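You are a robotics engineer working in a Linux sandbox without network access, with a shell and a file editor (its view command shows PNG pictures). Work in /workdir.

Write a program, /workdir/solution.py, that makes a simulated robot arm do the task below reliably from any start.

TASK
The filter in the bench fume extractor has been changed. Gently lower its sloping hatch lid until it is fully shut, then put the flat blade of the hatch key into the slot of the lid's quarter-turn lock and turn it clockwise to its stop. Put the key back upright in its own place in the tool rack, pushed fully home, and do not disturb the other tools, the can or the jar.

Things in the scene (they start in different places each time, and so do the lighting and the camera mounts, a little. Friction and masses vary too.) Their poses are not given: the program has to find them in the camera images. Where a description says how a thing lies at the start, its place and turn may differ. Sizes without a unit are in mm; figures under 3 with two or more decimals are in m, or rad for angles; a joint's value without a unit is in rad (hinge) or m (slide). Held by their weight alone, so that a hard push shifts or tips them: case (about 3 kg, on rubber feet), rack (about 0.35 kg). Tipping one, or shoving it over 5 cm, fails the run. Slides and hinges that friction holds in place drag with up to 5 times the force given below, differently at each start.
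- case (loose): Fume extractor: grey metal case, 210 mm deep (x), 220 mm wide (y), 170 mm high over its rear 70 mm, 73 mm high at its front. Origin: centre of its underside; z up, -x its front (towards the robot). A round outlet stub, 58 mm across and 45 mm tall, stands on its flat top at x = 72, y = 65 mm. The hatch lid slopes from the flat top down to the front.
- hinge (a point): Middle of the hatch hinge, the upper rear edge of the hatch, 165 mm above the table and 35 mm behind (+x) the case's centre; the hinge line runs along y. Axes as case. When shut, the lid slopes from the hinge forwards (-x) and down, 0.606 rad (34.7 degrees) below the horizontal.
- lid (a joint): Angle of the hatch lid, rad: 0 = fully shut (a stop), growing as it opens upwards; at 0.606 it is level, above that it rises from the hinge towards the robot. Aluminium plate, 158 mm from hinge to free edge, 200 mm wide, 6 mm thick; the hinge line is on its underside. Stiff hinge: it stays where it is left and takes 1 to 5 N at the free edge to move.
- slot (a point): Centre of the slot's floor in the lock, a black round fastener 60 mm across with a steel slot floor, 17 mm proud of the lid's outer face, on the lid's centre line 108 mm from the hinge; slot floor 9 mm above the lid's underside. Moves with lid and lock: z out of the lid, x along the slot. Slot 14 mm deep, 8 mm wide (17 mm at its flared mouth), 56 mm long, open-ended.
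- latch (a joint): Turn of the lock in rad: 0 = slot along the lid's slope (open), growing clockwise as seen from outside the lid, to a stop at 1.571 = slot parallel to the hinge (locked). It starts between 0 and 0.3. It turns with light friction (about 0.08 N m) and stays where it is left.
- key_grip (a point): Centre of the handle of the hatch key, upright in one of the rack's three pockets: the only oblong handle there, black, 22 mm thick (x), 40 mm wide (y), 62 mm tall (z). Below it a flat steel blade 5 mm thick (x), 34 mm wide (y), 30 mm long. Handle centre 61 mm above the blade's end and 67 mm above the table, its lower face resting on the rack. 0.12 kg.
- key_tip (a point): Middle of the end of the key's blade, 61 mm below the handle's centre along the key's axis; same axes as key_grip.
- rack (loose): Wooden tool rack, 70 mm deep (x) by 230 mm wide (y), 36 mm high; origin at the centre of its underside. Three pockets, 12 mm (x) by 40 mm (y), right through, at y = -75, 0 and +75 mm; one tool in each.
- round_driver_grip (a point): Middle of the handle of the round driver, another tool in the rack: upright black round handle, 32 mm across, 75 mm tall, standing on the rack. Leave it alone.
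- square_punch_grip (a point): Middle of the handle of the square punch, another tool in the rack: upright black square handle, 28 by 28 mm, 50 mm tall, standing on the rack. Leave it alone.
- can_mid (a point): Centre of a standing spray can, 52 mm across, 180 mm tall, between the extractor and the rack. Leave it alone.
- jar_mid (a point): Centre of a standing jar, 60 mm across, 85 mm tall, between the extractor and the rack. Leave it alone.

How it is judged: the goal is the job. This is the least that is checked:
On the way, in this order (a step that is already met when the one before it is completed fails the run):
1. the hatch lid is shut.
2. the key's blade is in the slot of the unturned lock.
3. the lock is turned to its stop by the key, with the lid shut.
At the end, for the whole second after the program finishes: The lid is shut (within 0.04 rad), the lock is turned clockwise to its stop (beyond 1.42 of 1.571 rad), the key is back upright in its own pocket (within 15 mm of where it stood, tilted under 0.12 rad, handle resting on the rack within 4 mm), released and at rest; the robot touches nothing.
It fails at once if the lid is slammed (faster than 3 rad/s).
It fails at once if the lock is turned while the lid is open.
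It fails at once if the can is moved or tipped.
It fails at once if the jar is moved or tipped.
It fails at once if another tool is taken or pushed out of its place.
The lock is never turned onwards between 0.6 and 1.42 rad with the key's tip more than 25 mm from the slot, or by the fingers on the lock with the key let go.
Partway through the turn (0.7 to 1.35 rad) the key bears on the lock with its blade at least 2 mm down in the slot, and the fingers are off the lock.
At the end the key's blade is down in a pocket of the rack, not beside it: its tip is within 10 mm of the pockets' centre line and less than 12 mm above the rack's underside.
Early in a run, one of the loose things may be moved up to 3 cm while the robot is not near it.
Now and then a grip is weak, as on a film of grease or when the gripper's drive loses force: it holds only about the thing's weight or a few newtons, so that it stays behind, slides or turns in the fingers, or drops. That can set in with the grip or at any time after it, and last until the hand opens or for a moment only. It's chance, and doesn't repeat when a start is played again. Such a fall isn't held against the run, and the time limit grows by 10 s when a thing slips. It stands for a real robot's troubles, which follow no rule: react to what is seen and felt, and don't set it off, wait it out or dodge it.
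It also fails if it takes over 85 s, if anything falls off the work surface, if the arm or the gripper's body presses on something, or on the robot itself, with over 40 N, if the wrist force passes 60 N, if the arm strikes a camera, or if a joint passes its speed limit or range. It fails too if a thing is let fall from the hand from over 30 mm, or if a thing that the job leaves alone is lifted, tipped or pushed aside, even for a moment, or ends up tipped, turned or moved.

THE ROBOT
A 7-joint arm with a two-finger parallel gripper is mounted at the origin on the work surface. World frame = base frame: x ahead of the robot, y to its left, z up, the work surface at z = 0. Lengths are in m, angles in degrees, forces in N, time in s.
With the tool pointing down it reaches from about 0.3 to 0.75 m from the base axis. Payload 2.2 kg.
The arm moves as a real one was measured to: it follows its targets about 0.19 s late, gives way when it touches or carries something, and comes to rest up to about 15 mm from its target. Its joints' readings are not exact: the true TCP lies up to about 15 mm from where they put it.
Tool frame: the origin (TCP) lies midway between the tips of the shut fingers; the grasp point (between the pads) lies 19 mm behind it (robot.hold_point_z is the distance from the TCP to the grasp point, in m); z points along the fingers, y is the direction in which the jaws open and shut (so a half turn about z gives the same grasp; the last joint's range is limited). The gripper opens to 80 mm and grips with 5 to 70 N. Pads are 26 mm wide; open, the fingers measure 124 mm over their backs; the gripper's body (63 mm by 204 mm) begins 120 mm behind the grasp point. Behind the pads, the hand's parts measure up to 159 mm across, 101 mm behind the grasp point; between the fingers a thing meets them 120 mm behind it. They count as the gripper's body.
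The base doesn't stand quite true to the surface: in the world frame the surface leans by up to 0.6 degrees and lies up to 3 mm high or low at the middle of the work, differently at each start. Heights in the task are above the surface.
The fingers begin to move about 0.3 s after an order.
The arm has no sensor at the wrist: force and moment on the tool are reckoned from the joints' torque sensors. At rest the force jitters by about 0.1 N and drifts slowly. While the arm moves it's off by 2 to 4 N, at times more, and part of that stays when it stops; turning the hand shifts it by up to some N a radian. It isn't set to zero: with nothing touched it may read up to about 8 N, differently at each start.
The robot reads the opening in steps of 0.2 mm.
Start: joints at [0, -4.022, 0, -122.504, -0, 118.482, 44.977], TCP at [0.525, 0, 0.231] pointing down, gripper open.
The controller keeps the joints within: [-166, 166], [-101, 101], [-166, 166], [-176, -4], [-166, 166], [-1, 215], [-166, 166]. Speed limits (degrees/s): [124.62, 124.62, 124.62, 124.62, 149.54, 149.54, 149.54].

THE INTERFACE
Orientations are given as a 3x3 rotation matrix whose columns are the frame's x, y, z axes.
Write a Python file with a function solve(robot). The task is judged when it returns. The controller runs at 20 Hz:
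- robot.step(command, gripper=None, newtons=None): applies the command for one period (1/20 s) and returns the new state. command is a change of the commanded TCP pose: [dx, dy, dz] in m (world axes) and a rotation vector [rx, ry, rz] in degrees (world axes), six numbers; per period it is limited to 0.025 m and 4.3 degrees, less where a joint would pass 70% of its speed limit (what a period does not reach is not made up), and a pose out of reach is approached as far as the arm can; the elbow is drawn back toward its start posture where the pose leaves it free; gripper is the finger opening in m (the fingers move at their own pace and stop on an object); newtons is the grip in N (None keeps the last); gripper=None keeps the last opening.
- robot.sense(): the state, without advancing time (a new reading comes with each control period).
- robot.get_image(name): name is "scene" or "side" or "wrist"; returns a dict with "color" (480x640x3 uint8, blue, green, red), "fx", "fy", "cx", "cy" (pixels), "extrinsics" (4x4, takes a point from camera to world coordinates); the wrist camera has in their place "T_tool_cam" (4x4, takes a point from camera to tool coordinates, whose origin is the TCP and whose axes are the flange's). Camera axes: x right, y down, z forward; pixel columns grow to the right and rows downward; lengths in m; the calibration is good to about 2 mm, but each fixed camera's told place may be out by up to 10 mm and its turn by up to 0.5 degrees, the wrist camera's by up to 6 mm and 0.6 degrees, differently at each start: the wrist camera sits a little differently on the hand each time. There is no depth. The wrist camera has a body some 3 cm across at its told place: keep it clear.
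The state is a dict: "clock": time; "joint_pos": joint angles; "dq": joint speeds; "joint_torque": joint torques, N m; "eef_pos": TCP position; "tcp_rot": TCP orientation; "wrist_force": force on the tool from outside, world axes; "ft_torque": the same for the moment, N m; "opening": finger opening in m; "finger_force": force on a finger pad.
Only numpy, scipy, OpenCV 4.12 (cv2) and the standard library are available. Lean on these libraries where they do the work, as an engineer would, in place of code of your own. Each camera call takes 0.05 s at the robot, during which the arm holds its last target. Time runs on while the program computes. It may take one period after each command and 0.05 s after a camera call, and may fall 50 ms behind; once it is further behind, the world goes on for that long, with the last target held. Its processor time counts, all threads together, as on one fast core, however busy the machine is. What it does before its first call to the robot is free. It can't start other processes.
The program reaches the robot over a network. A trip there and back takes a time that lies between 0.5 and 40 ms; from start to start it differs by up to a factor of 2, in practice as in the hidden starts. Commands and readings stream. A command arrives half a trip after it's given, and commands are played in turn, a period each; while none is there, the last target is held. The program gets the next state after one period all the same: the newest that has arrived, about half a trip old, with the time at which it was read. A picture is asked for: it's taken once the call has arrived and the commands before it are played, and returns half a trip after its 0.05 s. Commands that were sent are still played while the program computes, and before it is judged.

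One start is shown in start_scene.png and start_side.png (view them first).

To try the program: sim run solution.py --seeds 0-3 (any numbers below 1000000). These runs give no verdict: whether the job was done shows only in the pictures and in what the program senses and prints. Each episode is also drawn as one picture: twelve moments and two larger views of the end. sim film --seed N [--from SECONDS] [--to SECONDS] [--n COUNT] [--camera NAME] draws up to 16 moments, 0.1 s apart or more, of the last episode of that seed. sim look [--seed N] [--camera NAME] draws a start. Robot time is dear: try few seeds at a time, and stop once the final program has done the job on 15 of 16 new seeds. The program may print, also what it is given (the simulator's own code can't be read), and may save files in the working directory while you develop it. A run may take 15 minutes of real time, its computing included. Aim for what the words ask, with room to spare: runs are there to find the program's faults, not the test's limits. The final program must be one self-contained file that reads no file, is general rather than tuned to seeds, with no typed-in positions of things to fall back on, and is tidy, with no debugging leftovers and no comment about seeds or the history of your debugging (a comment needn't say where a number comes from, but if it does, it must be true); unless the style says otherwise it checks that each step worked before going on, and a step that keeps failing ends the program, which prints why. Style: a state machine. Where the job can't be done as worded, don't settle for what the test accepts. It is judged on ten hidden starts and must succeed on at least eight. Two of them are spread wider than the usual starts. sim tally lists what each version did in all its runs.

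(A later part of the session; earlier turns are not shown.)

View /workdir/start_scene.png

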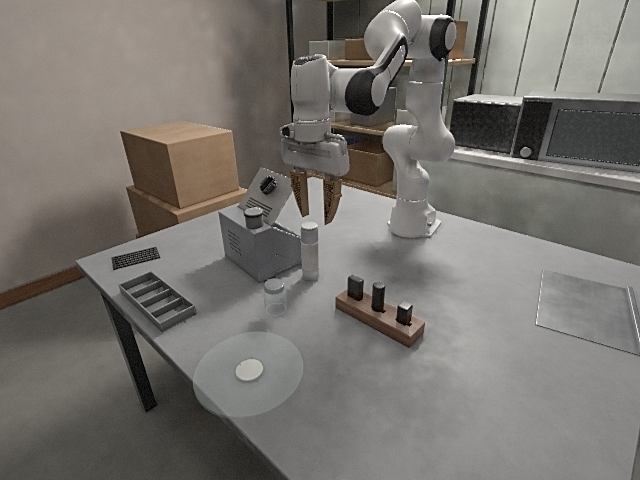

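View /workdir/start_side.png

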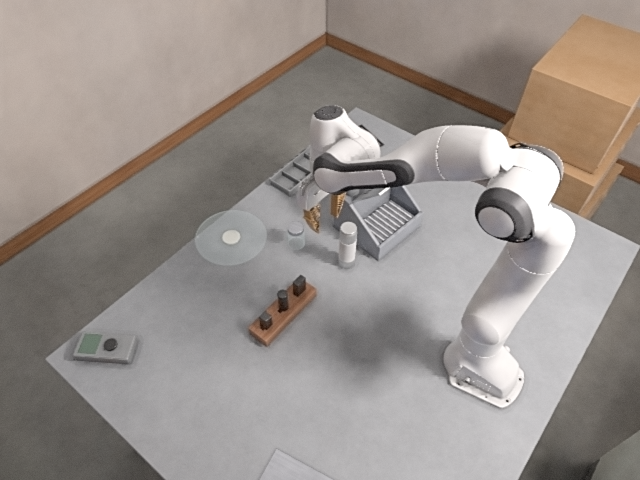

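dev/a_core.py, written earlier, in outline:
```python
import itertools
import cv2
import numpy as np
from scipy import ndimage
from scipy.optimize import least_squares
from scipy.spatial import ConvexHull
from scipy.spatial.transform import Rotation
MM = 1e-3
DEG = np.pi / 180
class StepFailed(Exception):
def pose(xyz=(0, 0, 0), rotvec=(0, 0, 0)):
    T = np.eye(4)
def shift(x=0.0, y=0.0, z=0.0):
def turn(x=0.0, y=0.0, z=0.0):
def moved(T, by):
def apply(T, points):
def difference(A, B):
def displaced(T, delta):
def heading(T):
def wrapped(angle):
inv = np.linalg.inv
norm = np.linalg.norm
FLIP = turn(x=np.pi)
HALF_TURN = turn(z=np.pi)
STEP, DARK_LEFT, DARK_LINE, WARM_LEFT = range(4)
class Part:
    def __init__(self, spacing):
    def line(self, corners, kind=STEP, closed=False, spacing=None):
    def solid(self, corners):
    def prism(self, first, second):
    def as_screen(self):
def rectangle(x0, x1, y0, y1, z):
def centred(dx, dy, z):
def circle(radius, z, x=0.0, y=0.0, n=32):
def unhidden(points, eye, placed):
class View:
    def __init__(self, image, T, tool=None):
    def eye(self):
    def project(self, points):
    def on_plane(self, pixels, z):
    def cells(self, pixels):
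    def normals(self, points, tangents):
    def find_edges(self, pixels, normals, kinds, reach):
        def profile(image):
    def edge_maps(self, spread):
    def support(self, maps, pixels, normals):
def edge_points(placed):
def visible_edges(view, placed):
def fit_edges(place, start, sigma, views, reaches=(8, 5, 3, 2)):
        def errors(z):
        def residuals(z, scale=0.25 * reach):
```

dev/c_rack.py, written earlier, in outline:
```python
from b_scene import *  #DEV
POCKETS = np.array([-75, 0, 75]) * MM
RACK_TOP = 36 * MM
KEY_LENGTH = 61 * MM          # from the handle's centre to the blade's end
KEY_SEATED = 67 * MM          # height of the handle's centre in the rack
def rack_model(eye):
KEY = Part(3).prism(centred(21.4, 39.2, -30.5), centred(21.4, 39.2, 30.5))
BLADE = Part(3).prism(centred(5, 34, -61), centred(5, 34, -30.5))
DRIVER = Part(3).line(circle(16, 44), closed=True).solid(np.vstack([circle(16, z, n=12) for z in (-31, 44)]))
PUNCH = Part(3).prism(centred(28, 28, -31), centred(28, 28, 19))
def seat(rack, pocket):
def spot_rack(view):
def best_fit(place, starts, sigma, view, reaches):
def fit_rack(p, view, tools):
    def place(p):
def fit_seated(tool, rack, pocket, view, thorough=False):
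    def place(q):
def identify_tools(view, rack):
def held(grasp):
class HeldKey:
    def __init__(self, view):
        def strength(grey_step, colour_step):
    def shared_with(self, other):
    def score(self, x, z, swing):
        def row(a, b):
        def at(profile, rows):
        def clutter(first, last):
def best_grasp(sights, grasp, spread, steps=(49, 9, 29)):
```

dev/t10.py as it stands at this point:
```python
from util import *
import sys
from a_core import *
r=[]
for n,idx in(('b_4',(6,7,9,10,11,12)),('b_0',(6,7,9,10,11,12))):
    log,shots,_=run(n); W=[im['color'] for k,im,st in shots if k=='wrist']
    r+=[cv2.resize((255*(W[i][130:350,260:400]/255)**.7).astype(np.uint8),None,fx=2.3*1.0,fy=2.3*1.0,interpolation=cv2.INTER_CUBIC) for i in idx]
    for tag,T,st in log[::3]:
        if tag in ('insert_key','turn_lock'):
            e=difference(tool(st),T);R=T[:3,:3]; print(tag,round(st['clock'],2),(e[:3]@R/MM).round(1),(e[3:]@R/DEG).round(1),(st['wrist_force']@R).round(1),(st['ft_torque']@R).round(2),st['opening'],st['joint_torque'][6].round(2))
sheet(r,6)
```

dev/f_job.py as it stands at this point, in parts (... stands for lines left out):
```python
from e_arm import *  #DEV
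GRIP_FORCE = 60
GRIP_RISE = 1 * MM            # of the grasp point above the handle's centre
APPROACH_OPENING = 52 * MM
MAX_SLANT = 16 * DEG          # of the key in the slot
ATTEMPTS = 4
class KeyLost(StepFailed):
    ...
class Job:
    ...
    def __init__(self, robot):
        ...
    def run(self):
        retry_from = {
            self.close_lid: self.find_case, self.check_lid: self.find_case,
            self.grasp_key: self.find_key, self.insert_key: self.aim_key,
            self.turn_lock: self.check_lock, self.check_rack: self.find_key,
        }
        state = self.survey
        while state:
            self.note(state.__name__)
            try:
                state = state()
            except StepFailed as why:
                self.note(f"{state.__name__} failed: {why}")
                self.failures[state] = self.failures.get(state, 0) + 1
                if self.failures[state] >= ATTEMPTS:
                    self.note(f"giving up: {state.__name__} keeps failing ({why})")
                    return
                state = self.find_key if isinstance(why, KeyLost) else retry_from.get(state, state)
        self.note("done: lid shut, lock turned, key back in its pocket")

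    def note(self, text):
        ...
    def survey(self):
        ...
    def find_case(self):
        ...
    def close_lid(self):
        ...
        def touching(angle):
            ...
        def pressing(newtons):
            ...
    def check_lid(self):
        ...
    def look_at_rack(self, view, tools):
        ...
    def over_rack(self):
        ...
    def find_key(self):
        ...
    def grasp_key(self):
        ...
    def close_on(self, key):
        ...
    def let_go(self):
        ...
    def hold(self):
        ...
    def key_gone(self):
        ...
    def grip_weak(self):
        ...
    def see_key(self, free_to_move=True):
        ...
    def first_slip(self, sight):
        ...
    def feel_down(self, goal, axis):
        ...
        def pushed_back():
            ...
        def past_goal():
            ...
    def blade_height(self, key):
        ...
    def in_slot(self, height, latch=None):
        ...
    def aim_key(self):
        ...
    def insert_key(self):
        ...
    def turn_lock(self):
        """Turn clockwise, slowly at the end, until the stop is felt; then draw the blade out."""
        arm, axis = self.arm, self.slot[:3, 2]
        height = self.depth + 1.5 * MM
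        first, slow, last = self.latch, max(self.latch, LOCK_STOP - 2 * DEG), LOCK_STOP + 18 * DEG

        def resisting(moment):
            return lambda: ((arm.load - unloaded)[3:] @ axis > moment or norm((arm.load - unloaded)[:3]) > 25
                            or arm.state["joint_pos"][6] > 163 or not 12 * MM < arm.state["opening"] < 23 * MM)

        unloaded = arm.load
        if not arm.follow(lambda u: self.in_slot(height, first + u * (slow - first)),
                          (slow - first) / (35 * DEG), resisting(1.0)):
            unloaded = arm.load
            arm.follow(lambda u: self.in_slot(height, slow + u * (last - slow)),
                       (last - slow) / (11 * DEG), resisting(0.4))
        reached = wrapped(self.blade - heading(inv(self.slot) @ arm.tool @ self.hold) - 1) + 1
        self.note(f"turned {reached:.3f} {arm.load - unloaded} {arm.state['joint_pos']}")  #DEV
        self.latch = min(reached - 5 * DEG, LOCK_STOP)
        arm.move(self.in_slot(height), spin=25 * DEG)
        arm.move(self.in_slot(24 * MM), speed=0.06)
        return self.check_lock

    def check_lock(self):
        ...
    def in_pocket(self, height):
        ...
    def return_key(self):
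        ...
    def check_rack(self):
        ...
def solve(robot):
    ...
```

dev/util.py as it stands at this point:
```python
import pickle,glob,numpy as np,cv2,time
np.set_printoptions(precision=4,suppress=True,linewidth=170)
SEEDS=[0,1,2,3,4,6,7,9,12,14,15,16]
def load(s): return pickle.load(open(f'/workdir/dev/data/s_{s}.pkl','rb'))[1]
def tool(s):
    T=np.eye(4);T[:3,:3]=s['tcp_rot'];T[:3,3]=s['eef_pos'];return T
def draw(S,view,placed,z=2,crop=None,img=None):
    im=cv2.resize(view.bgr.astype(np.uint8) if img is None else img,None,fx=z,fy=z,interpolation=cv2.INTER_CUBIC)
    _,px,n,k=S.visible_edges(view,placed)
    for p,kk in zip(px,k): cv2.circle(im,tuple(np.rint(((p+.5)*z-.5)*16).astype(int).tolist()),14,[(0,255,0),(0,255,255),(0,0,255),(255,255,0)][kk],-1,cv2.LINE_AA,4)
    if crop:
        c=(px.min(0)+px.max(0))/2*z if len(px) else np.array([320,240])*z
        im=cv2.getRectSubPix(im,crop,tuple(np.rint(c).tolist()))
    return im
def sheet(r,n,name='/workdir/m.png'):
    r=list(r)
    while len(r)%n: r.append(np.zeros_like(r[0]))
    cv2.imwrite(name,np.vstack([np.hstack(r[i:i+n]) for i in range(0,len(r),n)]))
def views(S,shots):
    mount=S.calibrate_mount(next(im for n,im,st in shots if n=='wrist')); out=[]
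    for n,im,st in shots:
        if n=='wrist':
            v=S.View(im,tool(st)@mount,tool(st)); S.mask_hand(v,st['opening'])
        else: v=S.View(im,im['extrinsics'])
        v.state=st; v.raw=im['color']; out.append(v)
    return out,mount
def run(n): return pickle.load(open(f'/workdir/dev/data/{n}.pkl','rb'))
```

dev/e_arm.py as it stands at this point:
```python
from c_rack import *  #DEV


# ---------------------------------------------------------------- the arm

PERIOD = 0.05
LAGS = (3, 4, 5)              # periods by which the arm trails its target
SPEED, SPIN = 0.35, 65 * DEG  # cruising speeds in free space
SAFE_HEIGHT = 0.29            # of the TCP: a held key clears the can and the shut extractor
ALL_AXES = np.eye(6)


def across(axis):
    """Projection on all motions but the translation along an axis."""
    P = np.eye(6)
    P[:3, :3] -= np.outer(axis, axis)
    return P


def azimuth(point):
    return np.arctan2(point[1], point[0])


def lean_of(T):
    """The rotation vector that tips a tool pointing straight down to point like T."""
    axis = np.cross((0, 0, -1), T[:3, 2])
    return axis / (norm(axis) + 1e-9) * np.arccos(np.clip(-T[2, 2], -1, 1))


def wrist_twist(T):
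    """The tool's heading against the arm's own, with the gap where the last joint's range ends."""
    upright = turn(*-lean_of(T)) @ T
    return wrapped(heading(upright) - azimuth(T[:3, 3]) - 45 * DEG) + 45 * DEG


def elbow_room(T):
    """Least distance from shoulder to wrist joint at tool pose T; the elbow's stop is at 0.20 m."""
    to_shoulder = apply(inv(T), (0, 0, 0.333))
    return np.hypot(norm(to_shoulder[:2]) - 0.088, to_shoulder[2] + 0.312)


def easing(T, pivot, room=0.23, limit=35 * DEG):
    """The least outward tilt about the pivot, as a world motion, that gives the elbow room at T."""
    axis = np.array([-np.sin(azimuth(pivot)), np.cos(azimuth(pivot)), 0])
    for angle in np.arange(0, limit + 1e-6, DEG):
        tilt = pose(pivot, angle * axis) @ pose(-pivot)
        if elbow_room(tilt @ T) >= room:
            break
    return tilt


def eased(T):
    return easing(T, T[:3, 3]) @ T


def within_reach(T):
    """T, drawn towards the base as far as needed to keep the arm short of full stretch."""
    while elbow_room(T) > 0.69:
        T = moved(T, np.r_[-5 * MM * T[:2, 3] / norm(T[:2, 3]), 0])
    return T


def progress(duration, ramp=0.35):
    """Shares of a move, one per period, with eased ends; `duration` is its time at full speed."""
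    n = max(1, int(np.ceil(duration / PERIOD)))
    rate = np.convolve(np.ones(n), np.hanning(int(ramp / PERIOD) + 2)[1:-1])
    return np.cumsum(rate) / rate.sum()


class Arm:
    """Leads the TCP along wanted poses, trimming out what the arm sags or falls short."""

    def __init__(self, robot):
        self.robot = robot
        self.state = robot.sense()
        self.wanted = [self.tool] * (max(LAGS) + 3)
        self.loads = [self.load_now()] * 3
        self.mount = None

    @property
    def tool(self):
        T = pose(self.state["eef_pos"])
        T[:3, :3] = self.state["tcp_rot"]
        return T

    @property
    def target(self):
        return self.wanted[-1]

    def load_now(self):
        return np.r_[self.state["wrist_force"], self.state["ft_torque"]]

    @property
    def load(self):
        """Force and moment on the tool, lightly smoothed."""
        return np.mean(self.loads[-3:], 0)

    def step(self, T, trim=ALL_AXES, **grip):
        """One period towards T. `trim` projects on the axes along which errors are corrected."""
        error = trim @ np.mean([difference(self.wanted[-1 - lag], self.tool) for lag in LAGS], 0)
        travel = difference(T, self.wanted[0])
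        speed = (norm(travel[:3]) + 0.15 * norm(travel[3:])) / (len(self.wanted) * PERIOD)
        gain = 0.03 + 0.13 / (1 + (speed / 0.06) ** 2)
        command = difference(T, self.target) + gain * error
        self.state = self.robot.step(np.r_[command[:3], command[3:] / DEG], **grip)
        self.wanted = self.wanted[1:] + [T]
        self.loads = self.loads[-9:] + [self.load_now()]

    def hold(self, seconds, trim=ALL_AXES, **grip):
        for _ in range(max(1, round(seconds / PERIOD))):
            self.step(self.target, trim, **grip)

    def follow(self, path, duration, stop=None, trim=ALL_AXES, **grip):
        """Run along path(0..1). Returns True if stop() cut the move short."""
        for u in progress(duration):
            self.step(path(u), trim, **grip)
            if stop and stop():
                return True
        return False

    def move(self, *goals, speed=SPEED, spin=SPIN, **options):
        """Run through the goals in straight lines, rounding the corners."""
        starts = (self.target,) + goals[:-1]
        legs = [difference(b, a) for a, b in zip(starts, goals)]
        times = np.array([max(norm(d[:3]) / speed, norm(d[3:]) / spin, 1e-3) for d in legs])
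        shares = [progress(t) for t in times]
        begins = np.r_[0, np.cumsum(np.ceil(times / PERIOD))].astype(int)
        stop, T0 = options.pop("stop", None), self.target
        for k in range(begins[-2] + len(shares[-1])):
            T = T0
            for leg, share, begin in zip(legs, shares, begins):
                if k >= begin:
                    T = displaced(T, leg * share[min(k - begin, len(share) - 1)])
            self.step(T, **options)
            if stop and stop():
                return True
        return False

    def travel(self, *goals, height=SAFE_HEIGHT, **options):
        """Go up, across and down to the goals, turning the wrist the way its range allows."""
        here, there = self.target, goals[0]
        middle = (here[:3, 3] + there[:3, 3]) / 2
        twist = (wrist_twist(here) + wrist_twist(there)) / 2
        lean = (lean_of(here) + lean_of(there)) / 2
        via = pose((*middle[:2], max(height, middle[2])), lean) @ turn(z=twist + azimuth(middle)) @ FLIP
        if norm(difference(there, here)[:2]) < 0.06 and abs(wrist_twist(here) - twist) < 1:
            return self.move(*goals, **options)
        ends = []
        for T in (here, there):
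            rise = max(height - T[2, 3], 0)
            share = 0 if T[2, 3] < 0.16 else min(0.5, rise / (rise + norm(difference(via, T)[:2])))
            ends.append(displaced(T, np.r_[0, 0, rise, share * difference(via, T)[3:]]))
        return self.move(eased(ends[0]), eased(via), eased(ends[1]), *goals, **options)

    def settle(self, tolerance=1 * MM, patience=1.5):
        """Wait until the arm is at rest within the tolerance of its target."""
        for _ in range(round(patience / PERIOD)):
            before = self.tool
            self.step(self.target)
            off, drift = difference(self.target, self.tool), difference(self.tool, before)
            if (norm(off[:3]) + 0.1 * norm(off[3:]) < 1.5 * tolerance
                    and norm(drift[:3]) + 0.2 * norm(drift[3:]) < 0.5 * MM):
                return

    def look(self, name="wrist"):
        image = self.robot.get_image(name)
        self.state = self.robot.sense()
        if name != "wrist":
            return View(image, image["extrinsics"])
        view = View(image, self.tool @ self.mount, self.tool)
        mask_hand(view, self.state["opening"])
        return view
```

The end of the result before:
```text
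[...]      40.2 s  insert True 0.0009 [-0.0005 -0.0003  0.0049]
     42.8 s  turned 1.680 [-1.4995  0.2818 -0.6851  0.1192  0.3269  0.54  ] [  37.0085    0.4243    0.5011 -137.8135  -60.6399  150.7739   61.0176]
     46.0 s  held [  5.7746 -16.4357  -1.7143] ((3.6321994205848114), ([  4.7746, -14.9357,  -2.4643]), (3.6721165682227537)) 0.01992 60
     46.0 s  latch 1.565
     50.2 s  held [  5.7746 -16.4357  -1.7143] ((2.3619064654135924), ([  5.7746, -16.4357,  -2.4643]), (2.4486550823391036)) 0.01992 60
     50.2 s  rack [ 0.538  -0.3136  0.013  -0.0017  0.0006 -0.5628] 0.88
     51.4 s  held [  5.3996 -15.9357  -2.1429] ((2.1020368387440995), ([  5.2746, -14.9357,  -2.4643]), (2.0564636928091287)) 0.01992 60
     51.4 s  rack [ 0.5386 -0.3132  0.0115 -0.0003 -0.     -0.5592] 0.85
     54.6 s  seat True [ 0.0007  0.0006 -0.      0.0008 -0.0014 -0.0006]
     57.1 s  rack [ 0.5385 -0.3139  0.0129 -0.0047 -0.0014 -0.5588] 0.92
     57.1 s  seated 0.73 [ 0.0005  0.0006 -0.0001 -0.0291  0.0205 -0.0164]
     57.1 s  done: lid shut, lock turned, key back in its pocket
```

```bash
cd /workdir/dev; cat > t13.py <<'E'
from util import *
from a_core import *
import sys
im=np.full((900,1500,3),255,np.uint8);k=0
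for f in sorted(glob.glob('data/[%s]_*.pkl'%sys.argv[1])):
    log,shots,_=pickle.load(open(f,'rb'))
    c=[st for tag,T,st in log if tag in('aim_key','insert_key','turn_lock','check_lock')]
    if not c: continue
    t=[(T,st) for tag,T,st in log if tag=='turn_lock']
    print(f,'min grip',round(min(s['finger_force'] for s in c),1),'opening',min(s['opening'] for s in c),max(s['opening'] for s in c))
    if t and k<15:
        a=np.array([-(st['ft_torque']@T[:3,2]) for T,st in t]); b=np.array([st['joint_torque'][6] for T,st in t])
        ox,oy=(k%3)*500,(k//3)*180+130;k+=1
        for y,col in((a-a[0],(0,0,255)),(b-b[0],(255,0,0))): cv2.polylines(im,[np.c_[ox+np.arange(len(y))*3,oy-y*80].astype(np.int32)],0,col)
        for l in(0,1): cv2.line(im,(ox,oy-80*l),(ox+450,oy-80*l),(200,200,200))
        cv2.putText(im,f[5:],(ox,oy-100),0,.5,(0,0,0))
cv2.imwrite('/workdir/m.png',im)
E
python3 t13.py cde
```

View /workdir/m.png

```text
data/c_1.pkl min grip 60.0 opening 0.01992 0.01992
data/c_12.pkl min grip 60.0 opening 0.01992 0.01992
data/c_3.pkl min grip 60.0 opening 0.01992 0.01992
data/c_4.pkl min grip 60.0 opening 0.01992 0.02016
data/c_7.pkl min grip 59.9 opening 0.01992 0.02016
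data/d_12.pkl min grip 60.0 opening 0.01992 0.01992
data/d_15.pkl min grip 60.0 opening 0.01992 0.01992
data/d_16.pkl min grip 60.0 opening 0.01992 0.02016
data/d_2.pkl min grip 60.0 opening 0.01992 0.02016
data/d_6.pkl min grip 60.0 opening 0.01992 0.02016
data/d_9.pkl min grip 60.0 opening 0.01992 0.02016
data/e_14.pkl min grip 59.9 opening 0.01992 0.01992
data/e_16.pkl min grip 59.9 opening 0.01992 0.02016
data/e_20.pkl min grip 60.0 opening 0.01992 0.02016
data/e_21.pkl min grip 60.0 opening 0.01992 0.02016
data/e_22.pkl min grip 59.9 opening 0.01992 0.02016
data/e_23.pkl min grip 60.0 opening 0.01992 0.01992
```

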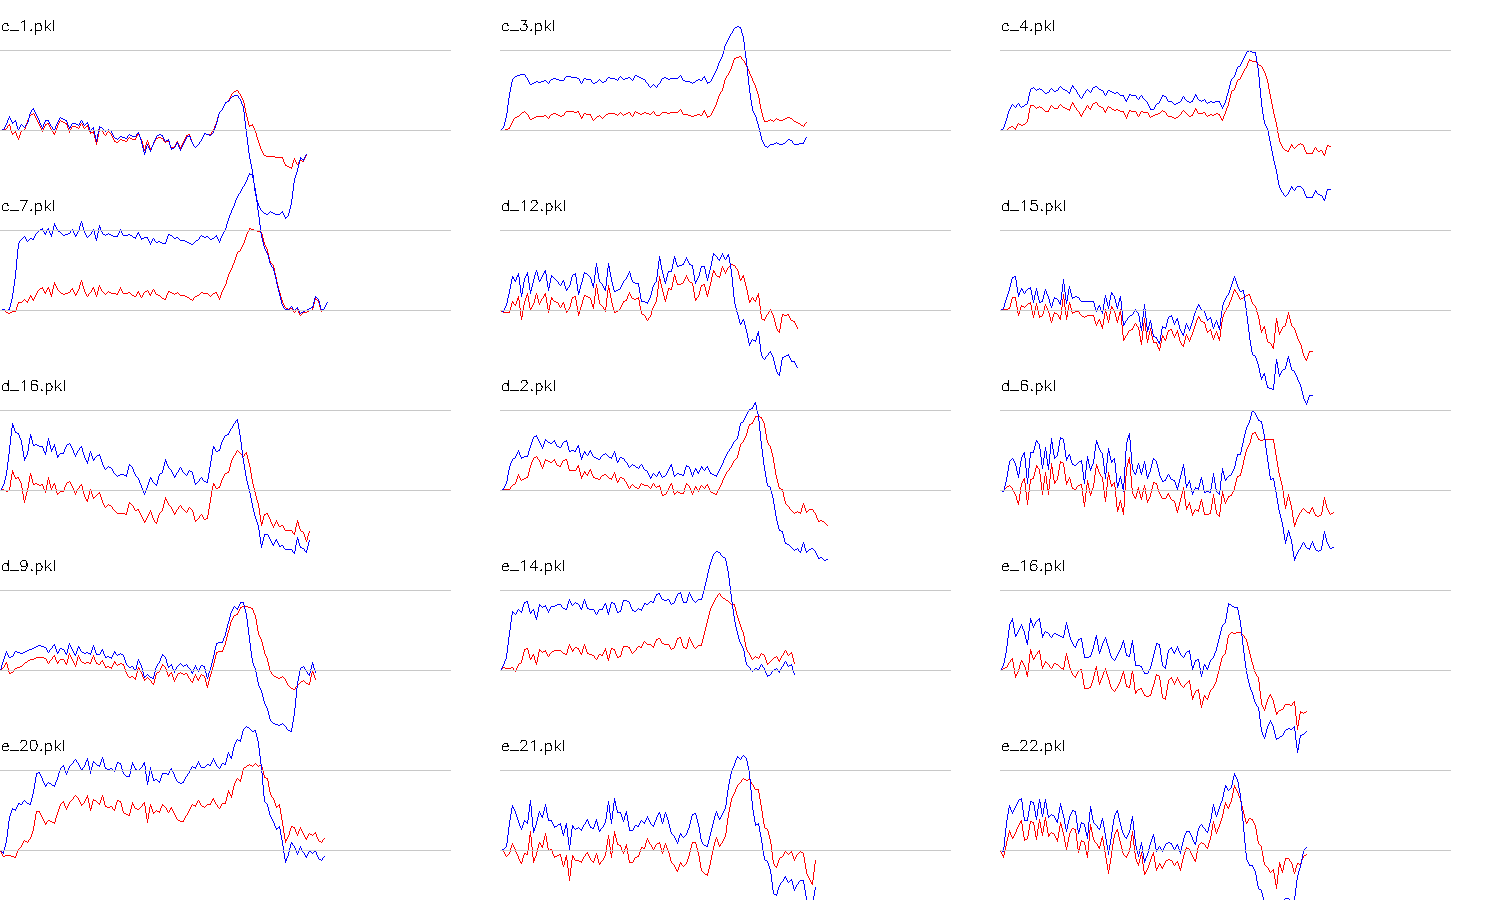

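```bash
cd /workdir/dev; cat > d_lost.py <<'E'
from c_rack import *  #DEV


# ---------------------------------------------------------------- a dropped key

# The key's frame when it lies on its broad or its narrow side with the blade towards +x.
ON_BROAD_SIDE = shift(z=11 * MM) @ turn(y=-np.pi / 2)
ON_NARROW_SIDE = shift(z=20 * MM) @ turn(y=-np.pi / 2) @ turn(z=np.pi / 2)


def whole_key(T):
    return [(KEY, T), (BLADE, T)]


def search_lying(view, surfaces):
    """The dark shape that looks most like a lying key: its footing, its side and the support.

    `surfaces` lists frames with the half sizes of what the key could lie on, uppermost first.
    The footing is the frame on that surface under the handle's centre, x towards the blade.
    """
    dark, maps = darkness(view), view.edge_maps(3)
    dark = cv2.blur(dark, (15, 15))
    peaks = np.argwhere((dark == cv2.dilate(dark, np.ones((31, 31)))) & (dark > 0.08))
    nudges = np.array(list(itertools.product(np.arange(-18, 19, 3), np.arange(-12, 13, 3), (0,)))) * MM
    guesses = []
    for row, column in peaks[np.argsort(-dark[tuple(peaks.T)])[:5]]:
        ray = view.T[:3, :3] @ inv(view.K) @ (column, row, 1)
        for surface, half in surfaces:
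            eye, down = apply(inv(surface), view.eye), ray @ surface[:3, :3]
            spot = (eye + down * (15 * MM - eye[2]) / down[2])[:2]
            if down[2] < 0 and (np.abs(spot) < half).all():
                break
        else:
            continue
        for side, yaw in itertools.product((ON_BROAD_SIDE, ON_NARROW_SIDE), np.arange(0, 360, 10) * DEG):
            footing = surface @ pose((*spot, 0), (0, 0, yaw))
            index, _, normals, _ = visible_edges(view, whole_key(footing @ side))
            if len(index) > 40:
                points = edge_points(whole_key(footing @ side))[index[::2]]
                score = view.support(maps, view.project(points + (nudges @ footing[:3, :3].T)[:, None]), normals[::2])
                guesses.append((score.max(), footing @ pose(nudges[score.argmax()]), side))
    guesses.sort(key=lambda g: -g[0])
    return max((fit_lying(view, footing, side) for _, footing, side in guesses[:5]),
               key=lambda f: f[2], default=(None, None, 0.0))


def fit_lying(view, footing, side, offsets=((0, 0),)):
    def place(q):
        return whole_key(footing @ pose(q[:3], q[3:]) @ side)

    q, support = best_fit(place, [(x, y, 0, 0, 0, 0) for x, y in offsets],
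                          [5 * MM] * 3 + [1.5 * DEG] * 2 + [6 * DEG], view, (6, 3, 2))
    return footing @ pose(q[:3], (0, 0, q[5])), side, support


def spot_upright(views, radius, height):
    """Where the views best show an upright cylinder of this size (mm)."""
    places = np.array(list(itertools.product(np.arange(0.3, 0.82, 0.006), np.arange(-0.3, 0.3, 0.006), (0,))))
    top = Part(100).line(circle(radius, height, n=10), closed=True)
    score = 0
    for view in views:
        toward = turn(z=np.arctan2(view.eye[1], view.eye[0] - 0.55))
        sides = Part(height / 3)
        for y in (radius, -radius):
            sides.line([(0, y, 0), (0, y, height)])
        points = np.vstack([top.points, apply(toward, sides.points)])
        _, normals = view.normals(points + (0.55, 0, 0), np.vstack([top.tangents, sides.tangents]))
        used = slice(None) if view.tool is None else slice(len(top.points))
        score = score + view.support(view.edge_maps(7), view.project(places[:, None] + points[used]), normals[used])
    return places[score.argmax()]


# Balls (x, y, z, radius in mm, tool frame) that cover the hand above the fingertips.
HAND = np.array([(0, y, z, r) for ys, z, r in (((-34, 34), -45, 15), ((-42, 42), -85, 20), ((-52, 0, 52), -125, 25),
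                                               ((-72, -24, 24, 72), -170, 36), ((0,), -245, 55), ((0,), -320, 70))
                 for y in ys] + [(72, 0, -187, 25)]) * MM


def clearance(T, boxes):
    """Least gap between the hand at T and boxes given as (frame of the underside, size in mm)."""
    centres, gaps = apply(T, HAND[:, :3]), []
    for frame, size in boxes:
        half = np.array(size) * MM / 2
        outside = np.abs(apply(inv(frame), centres) - (0, 0, half[2])) - half
        gaps.append(norm(outside.clip(0), axis=1) - HAND[:, 3])
    return np.min(gaps)
E
sed -i 's/from c_rack import/from d_lost import/' e_arm.py
cat > t14.py <<'E'
from util import *
import d_lost as S
from d_lost import *
r=[]
for s in SEEDS:
    V,m=views(S,load(s)); vs=V[6:9]; t=time.time()
    c=spot_upright(vs,26,180); j=spot_upright(vs,30,85); print(s,c,j,time.time()-t)
    pl=[(Part(4).line(circle(26,180),closed=True),pose(c)),(Part(4).line(circle(30,85),DARK_LINE,closed=True),pose(j))]
    r.append(np.hstack([draw(S,v,pl,1.3,(240,300),v.raw) for v in vs[1:]]))
sheet(r,4)
E
python3 t14.py
```

View /workdir/m.png

```text
0 [ 0.552 -0.102  0.   ] [ 0.372 -0.102  0.   ] 0.22665786743164062
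1 [ 0.354 -0.048  0.   ] [ 0.456 -0.006  0.   ] 0.22548460960388184
2 [0.69  0.252 0.   ] [0.708 0.252 0.   ] 0.2084484100341797
3 [ 0.468 -0.138  0.   ] [0.504 0.    0.   ] 0.19836211204528809
4 [ 0.546 -0.024  0.   ] [ 0.69  -0.006  0.   ] 0.19770121574401855
6 [0.528 0.012 0.   ] [ 0.372 -0.054  0.   ] 0.19799280166625977
7 [ 0.456 -0.072  0.   ] [ 0.42  -0.042  0.   ] 0.1971743106842041
9 [ 0.534 -0.018  0.   ] [0.522 0.03  0.   ] 0.20132875442504883
12 [0.6   0.072 0.   ] [0.492 0.096 0.   ] 0.2076244354248047
14 [ 0.666 -0.036  0.   ] [0.444 0.06  0.   ] 0.20678186416625977
15 [0.648 0.174 0.   ] [ 0.564 -0.084  0.   ] 0.2297382354736328
16 [ 0.72 -0.09  0.  ] [ 0.6   -0.264  0.   ] 0.21087431907653809
```

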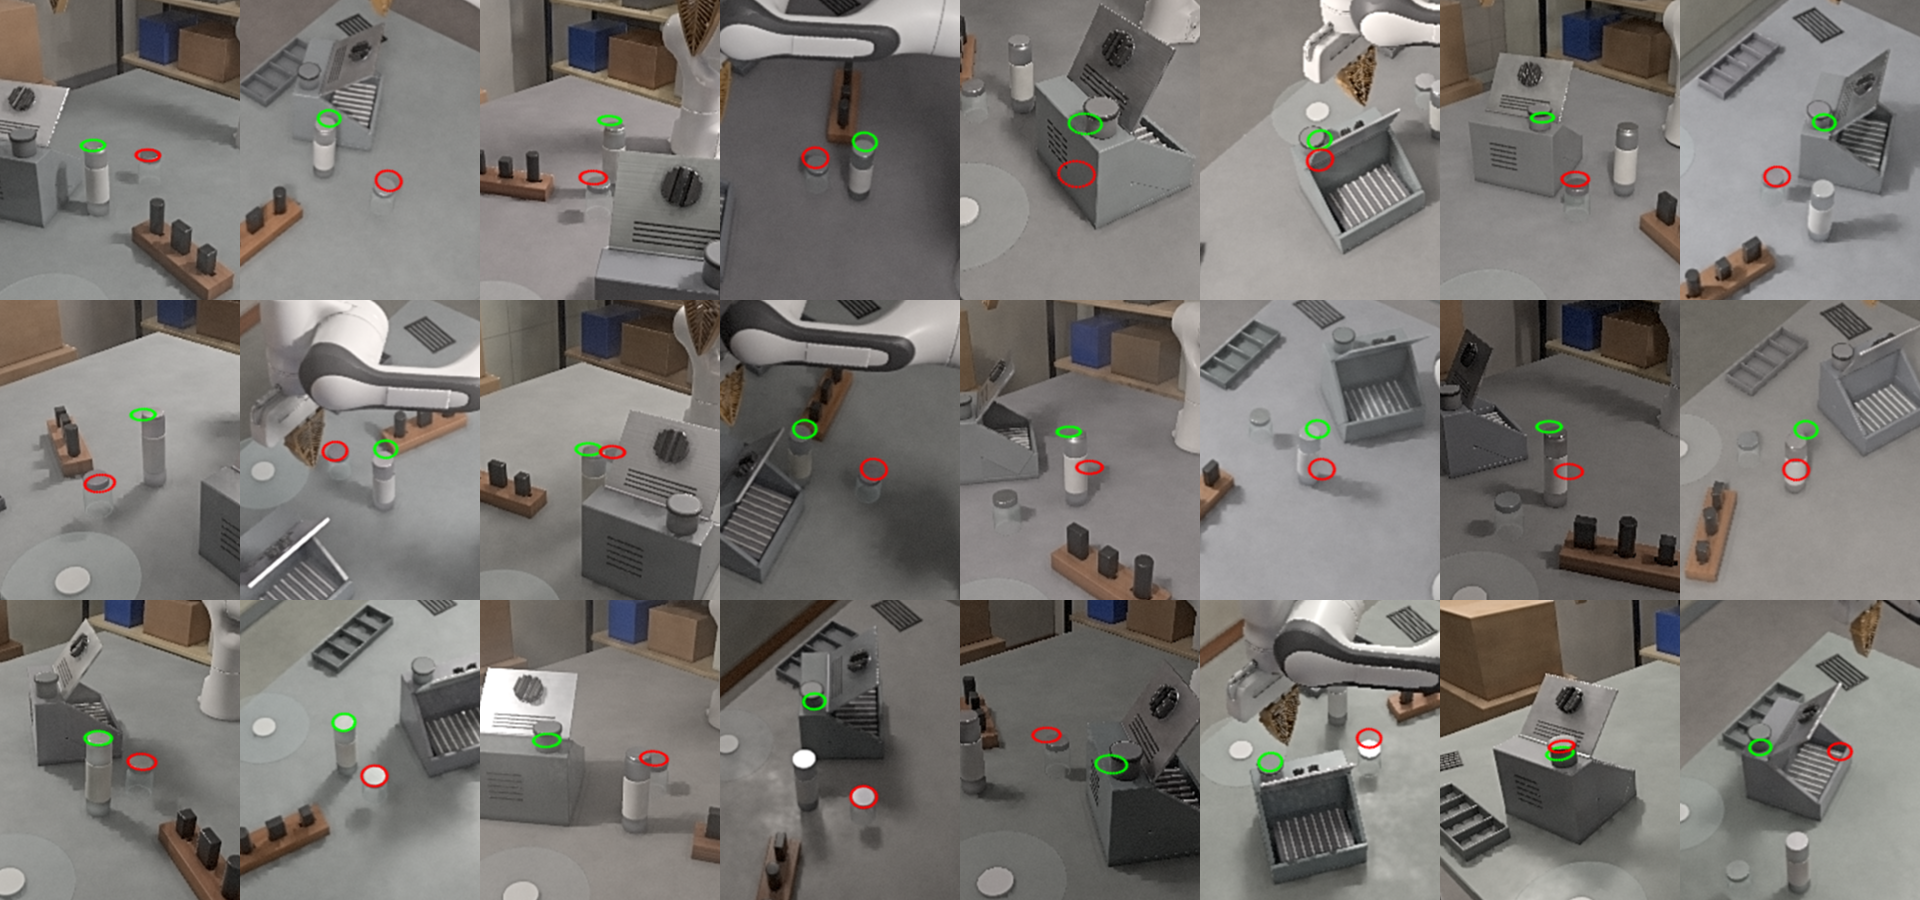

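```bash
cd /workdir/dev; python3 - <<'E'
s=open('d_lost.py').read()
a=s.index("def spot_upright");b=s.index("# Balls")
s=s[:a]+'''def spot_round_top(views, radius, height, taken):
    """Where wrist views best agree on a round top of this size (mm), away from the `taken` boxes."""
    places = np.stack(np.meshgrid(np.arange(0.28, 0.82, 0.004), np.arange(-0.3, 0.3, 0.004), 0.0), -1)[:, :, 0]
    top = Part(100).line(circle(radius, height + 5, n=16), closed=True)
    score = 0
    for view in views:
        _, normals = view.normals(top.points + view.eye * (1, 1, 0), top.tangents)
        seen = view.support(view.edge_maps(3), view.project(places[:, :, None] + top.points), normals)
        score = score + cv2.blur(cv2.dilate(seen.clip(0) ** 2, np.ones((4, 4))), (3, 3))
    score[gaps_to(places.reshape(-1, 3), taken).reshape(score.shape) < radius * MM] = 0
    return places[np.unravel_index(score.argmax(), score.shape)]


def gaps_to(points, boxes):
    """Each point's distance from the nearest box; a box is (frame of its underside, size in mm)."""
    halves = [(frame, np.array(size) * MM / 2) for frame, size in boxes]
    return np.min([norm((np.abs(apply(inv(frame), points) - (0, 0, half[2])) - half).clip(0), axis=1)
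                   for frame, half in halves], 0)


'''+s[b:]
a=s.index("def clearance")
s=s[:a]+'''def clearance(T, boxes):
    """Least gap between the hand at T and the boxes."""
    return (gaps_to(apply(T, HAND[:, :3]), boxes) - HAND[:, 3]).min()
'''
open('d_lost.py','w').write(s)
E
cat > t14.py <<'E'
from util import *
import d_lost as S
from d_lost import *
r=[]
for f in sorted(glob.glob('data/[ce]_*.pkl')):
    V,m=views(S,pickle.load(open(f,'rb'))[1]); W=[v for v in V if v.tool is not None]; vs=[W[1],W[2],W[5]]
    boxes=[(standing(search_case(W[3],[])[0]),(210,220,170)),(standing(spot_rack(W[5])),(70,230,111))];t=time.time()
    c=spot_round_top(vs,26,180,boxes); j=spot_round_top(vs,30,85,boxes+[(pose(c),(52,52,180))]); print(f,c,j,time.time()-t)
    pl=[(Part(4).line(circle(26,180),closed=True),pose(c)),(Part(4).line(circle(30,85),DARK_LINE,closed=True),pose(j))]
    r.append(draw(S,vs[0],pl,1.3,(480,480),vs[0].raw))
sheet(r,4)
E
python3 t14.py
```

View /workdir/m.png

```text
data/c_1.pkl [ 0.36  -0.044  0.   ] [ 0.46  -0.004  0.   ] 0.3356668949127197
data/c_12.pkl [0.592 0.052 0.   ] [0.492 0.072 0.   ] 0.2774667739868164
data/c_3.pkl [0.36  0.016 0.   ] [ 0.512 -0.008  0.   ] 0.2766444683074951
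data/c_4.pkl [ 0.544 -0.016  0.   ] [ 0.556 -0.076  0.   ] 0.3817727565765381
data/c_7.pkl [ 0.46  -0.076  0.   ] [ 0.644 -0.112  0.   ] 0.378950834274292
data/e_14.pkl [0.568 0.096 0.   ] [0.568 0.164 0.   ] 0.304030179977417
data/e_16.pkl [0.468 0.084 0.   ] [0.572 0.16  0.   ] 0.41071629524230957
data/e_20.pkl [ 0.424 -0.084  0.   ] [ 0.548 -0.072  0.   ] 0.3830244541168213
data/e_21.pkl [ 0.656 -0.068  0.   ] [ 0.512 -0.044  0.   ] 0.3271808624267578
data/e_22.pkl [ 0.408 -0.108  0.   ] [ 0.616 -0.112  0.   ] 0.408369779586792
data/e_23.pkl [ 0.528 -0.048  0.   ] [ 0.676 -0.136  0.   ] 0.27081751823425293
```

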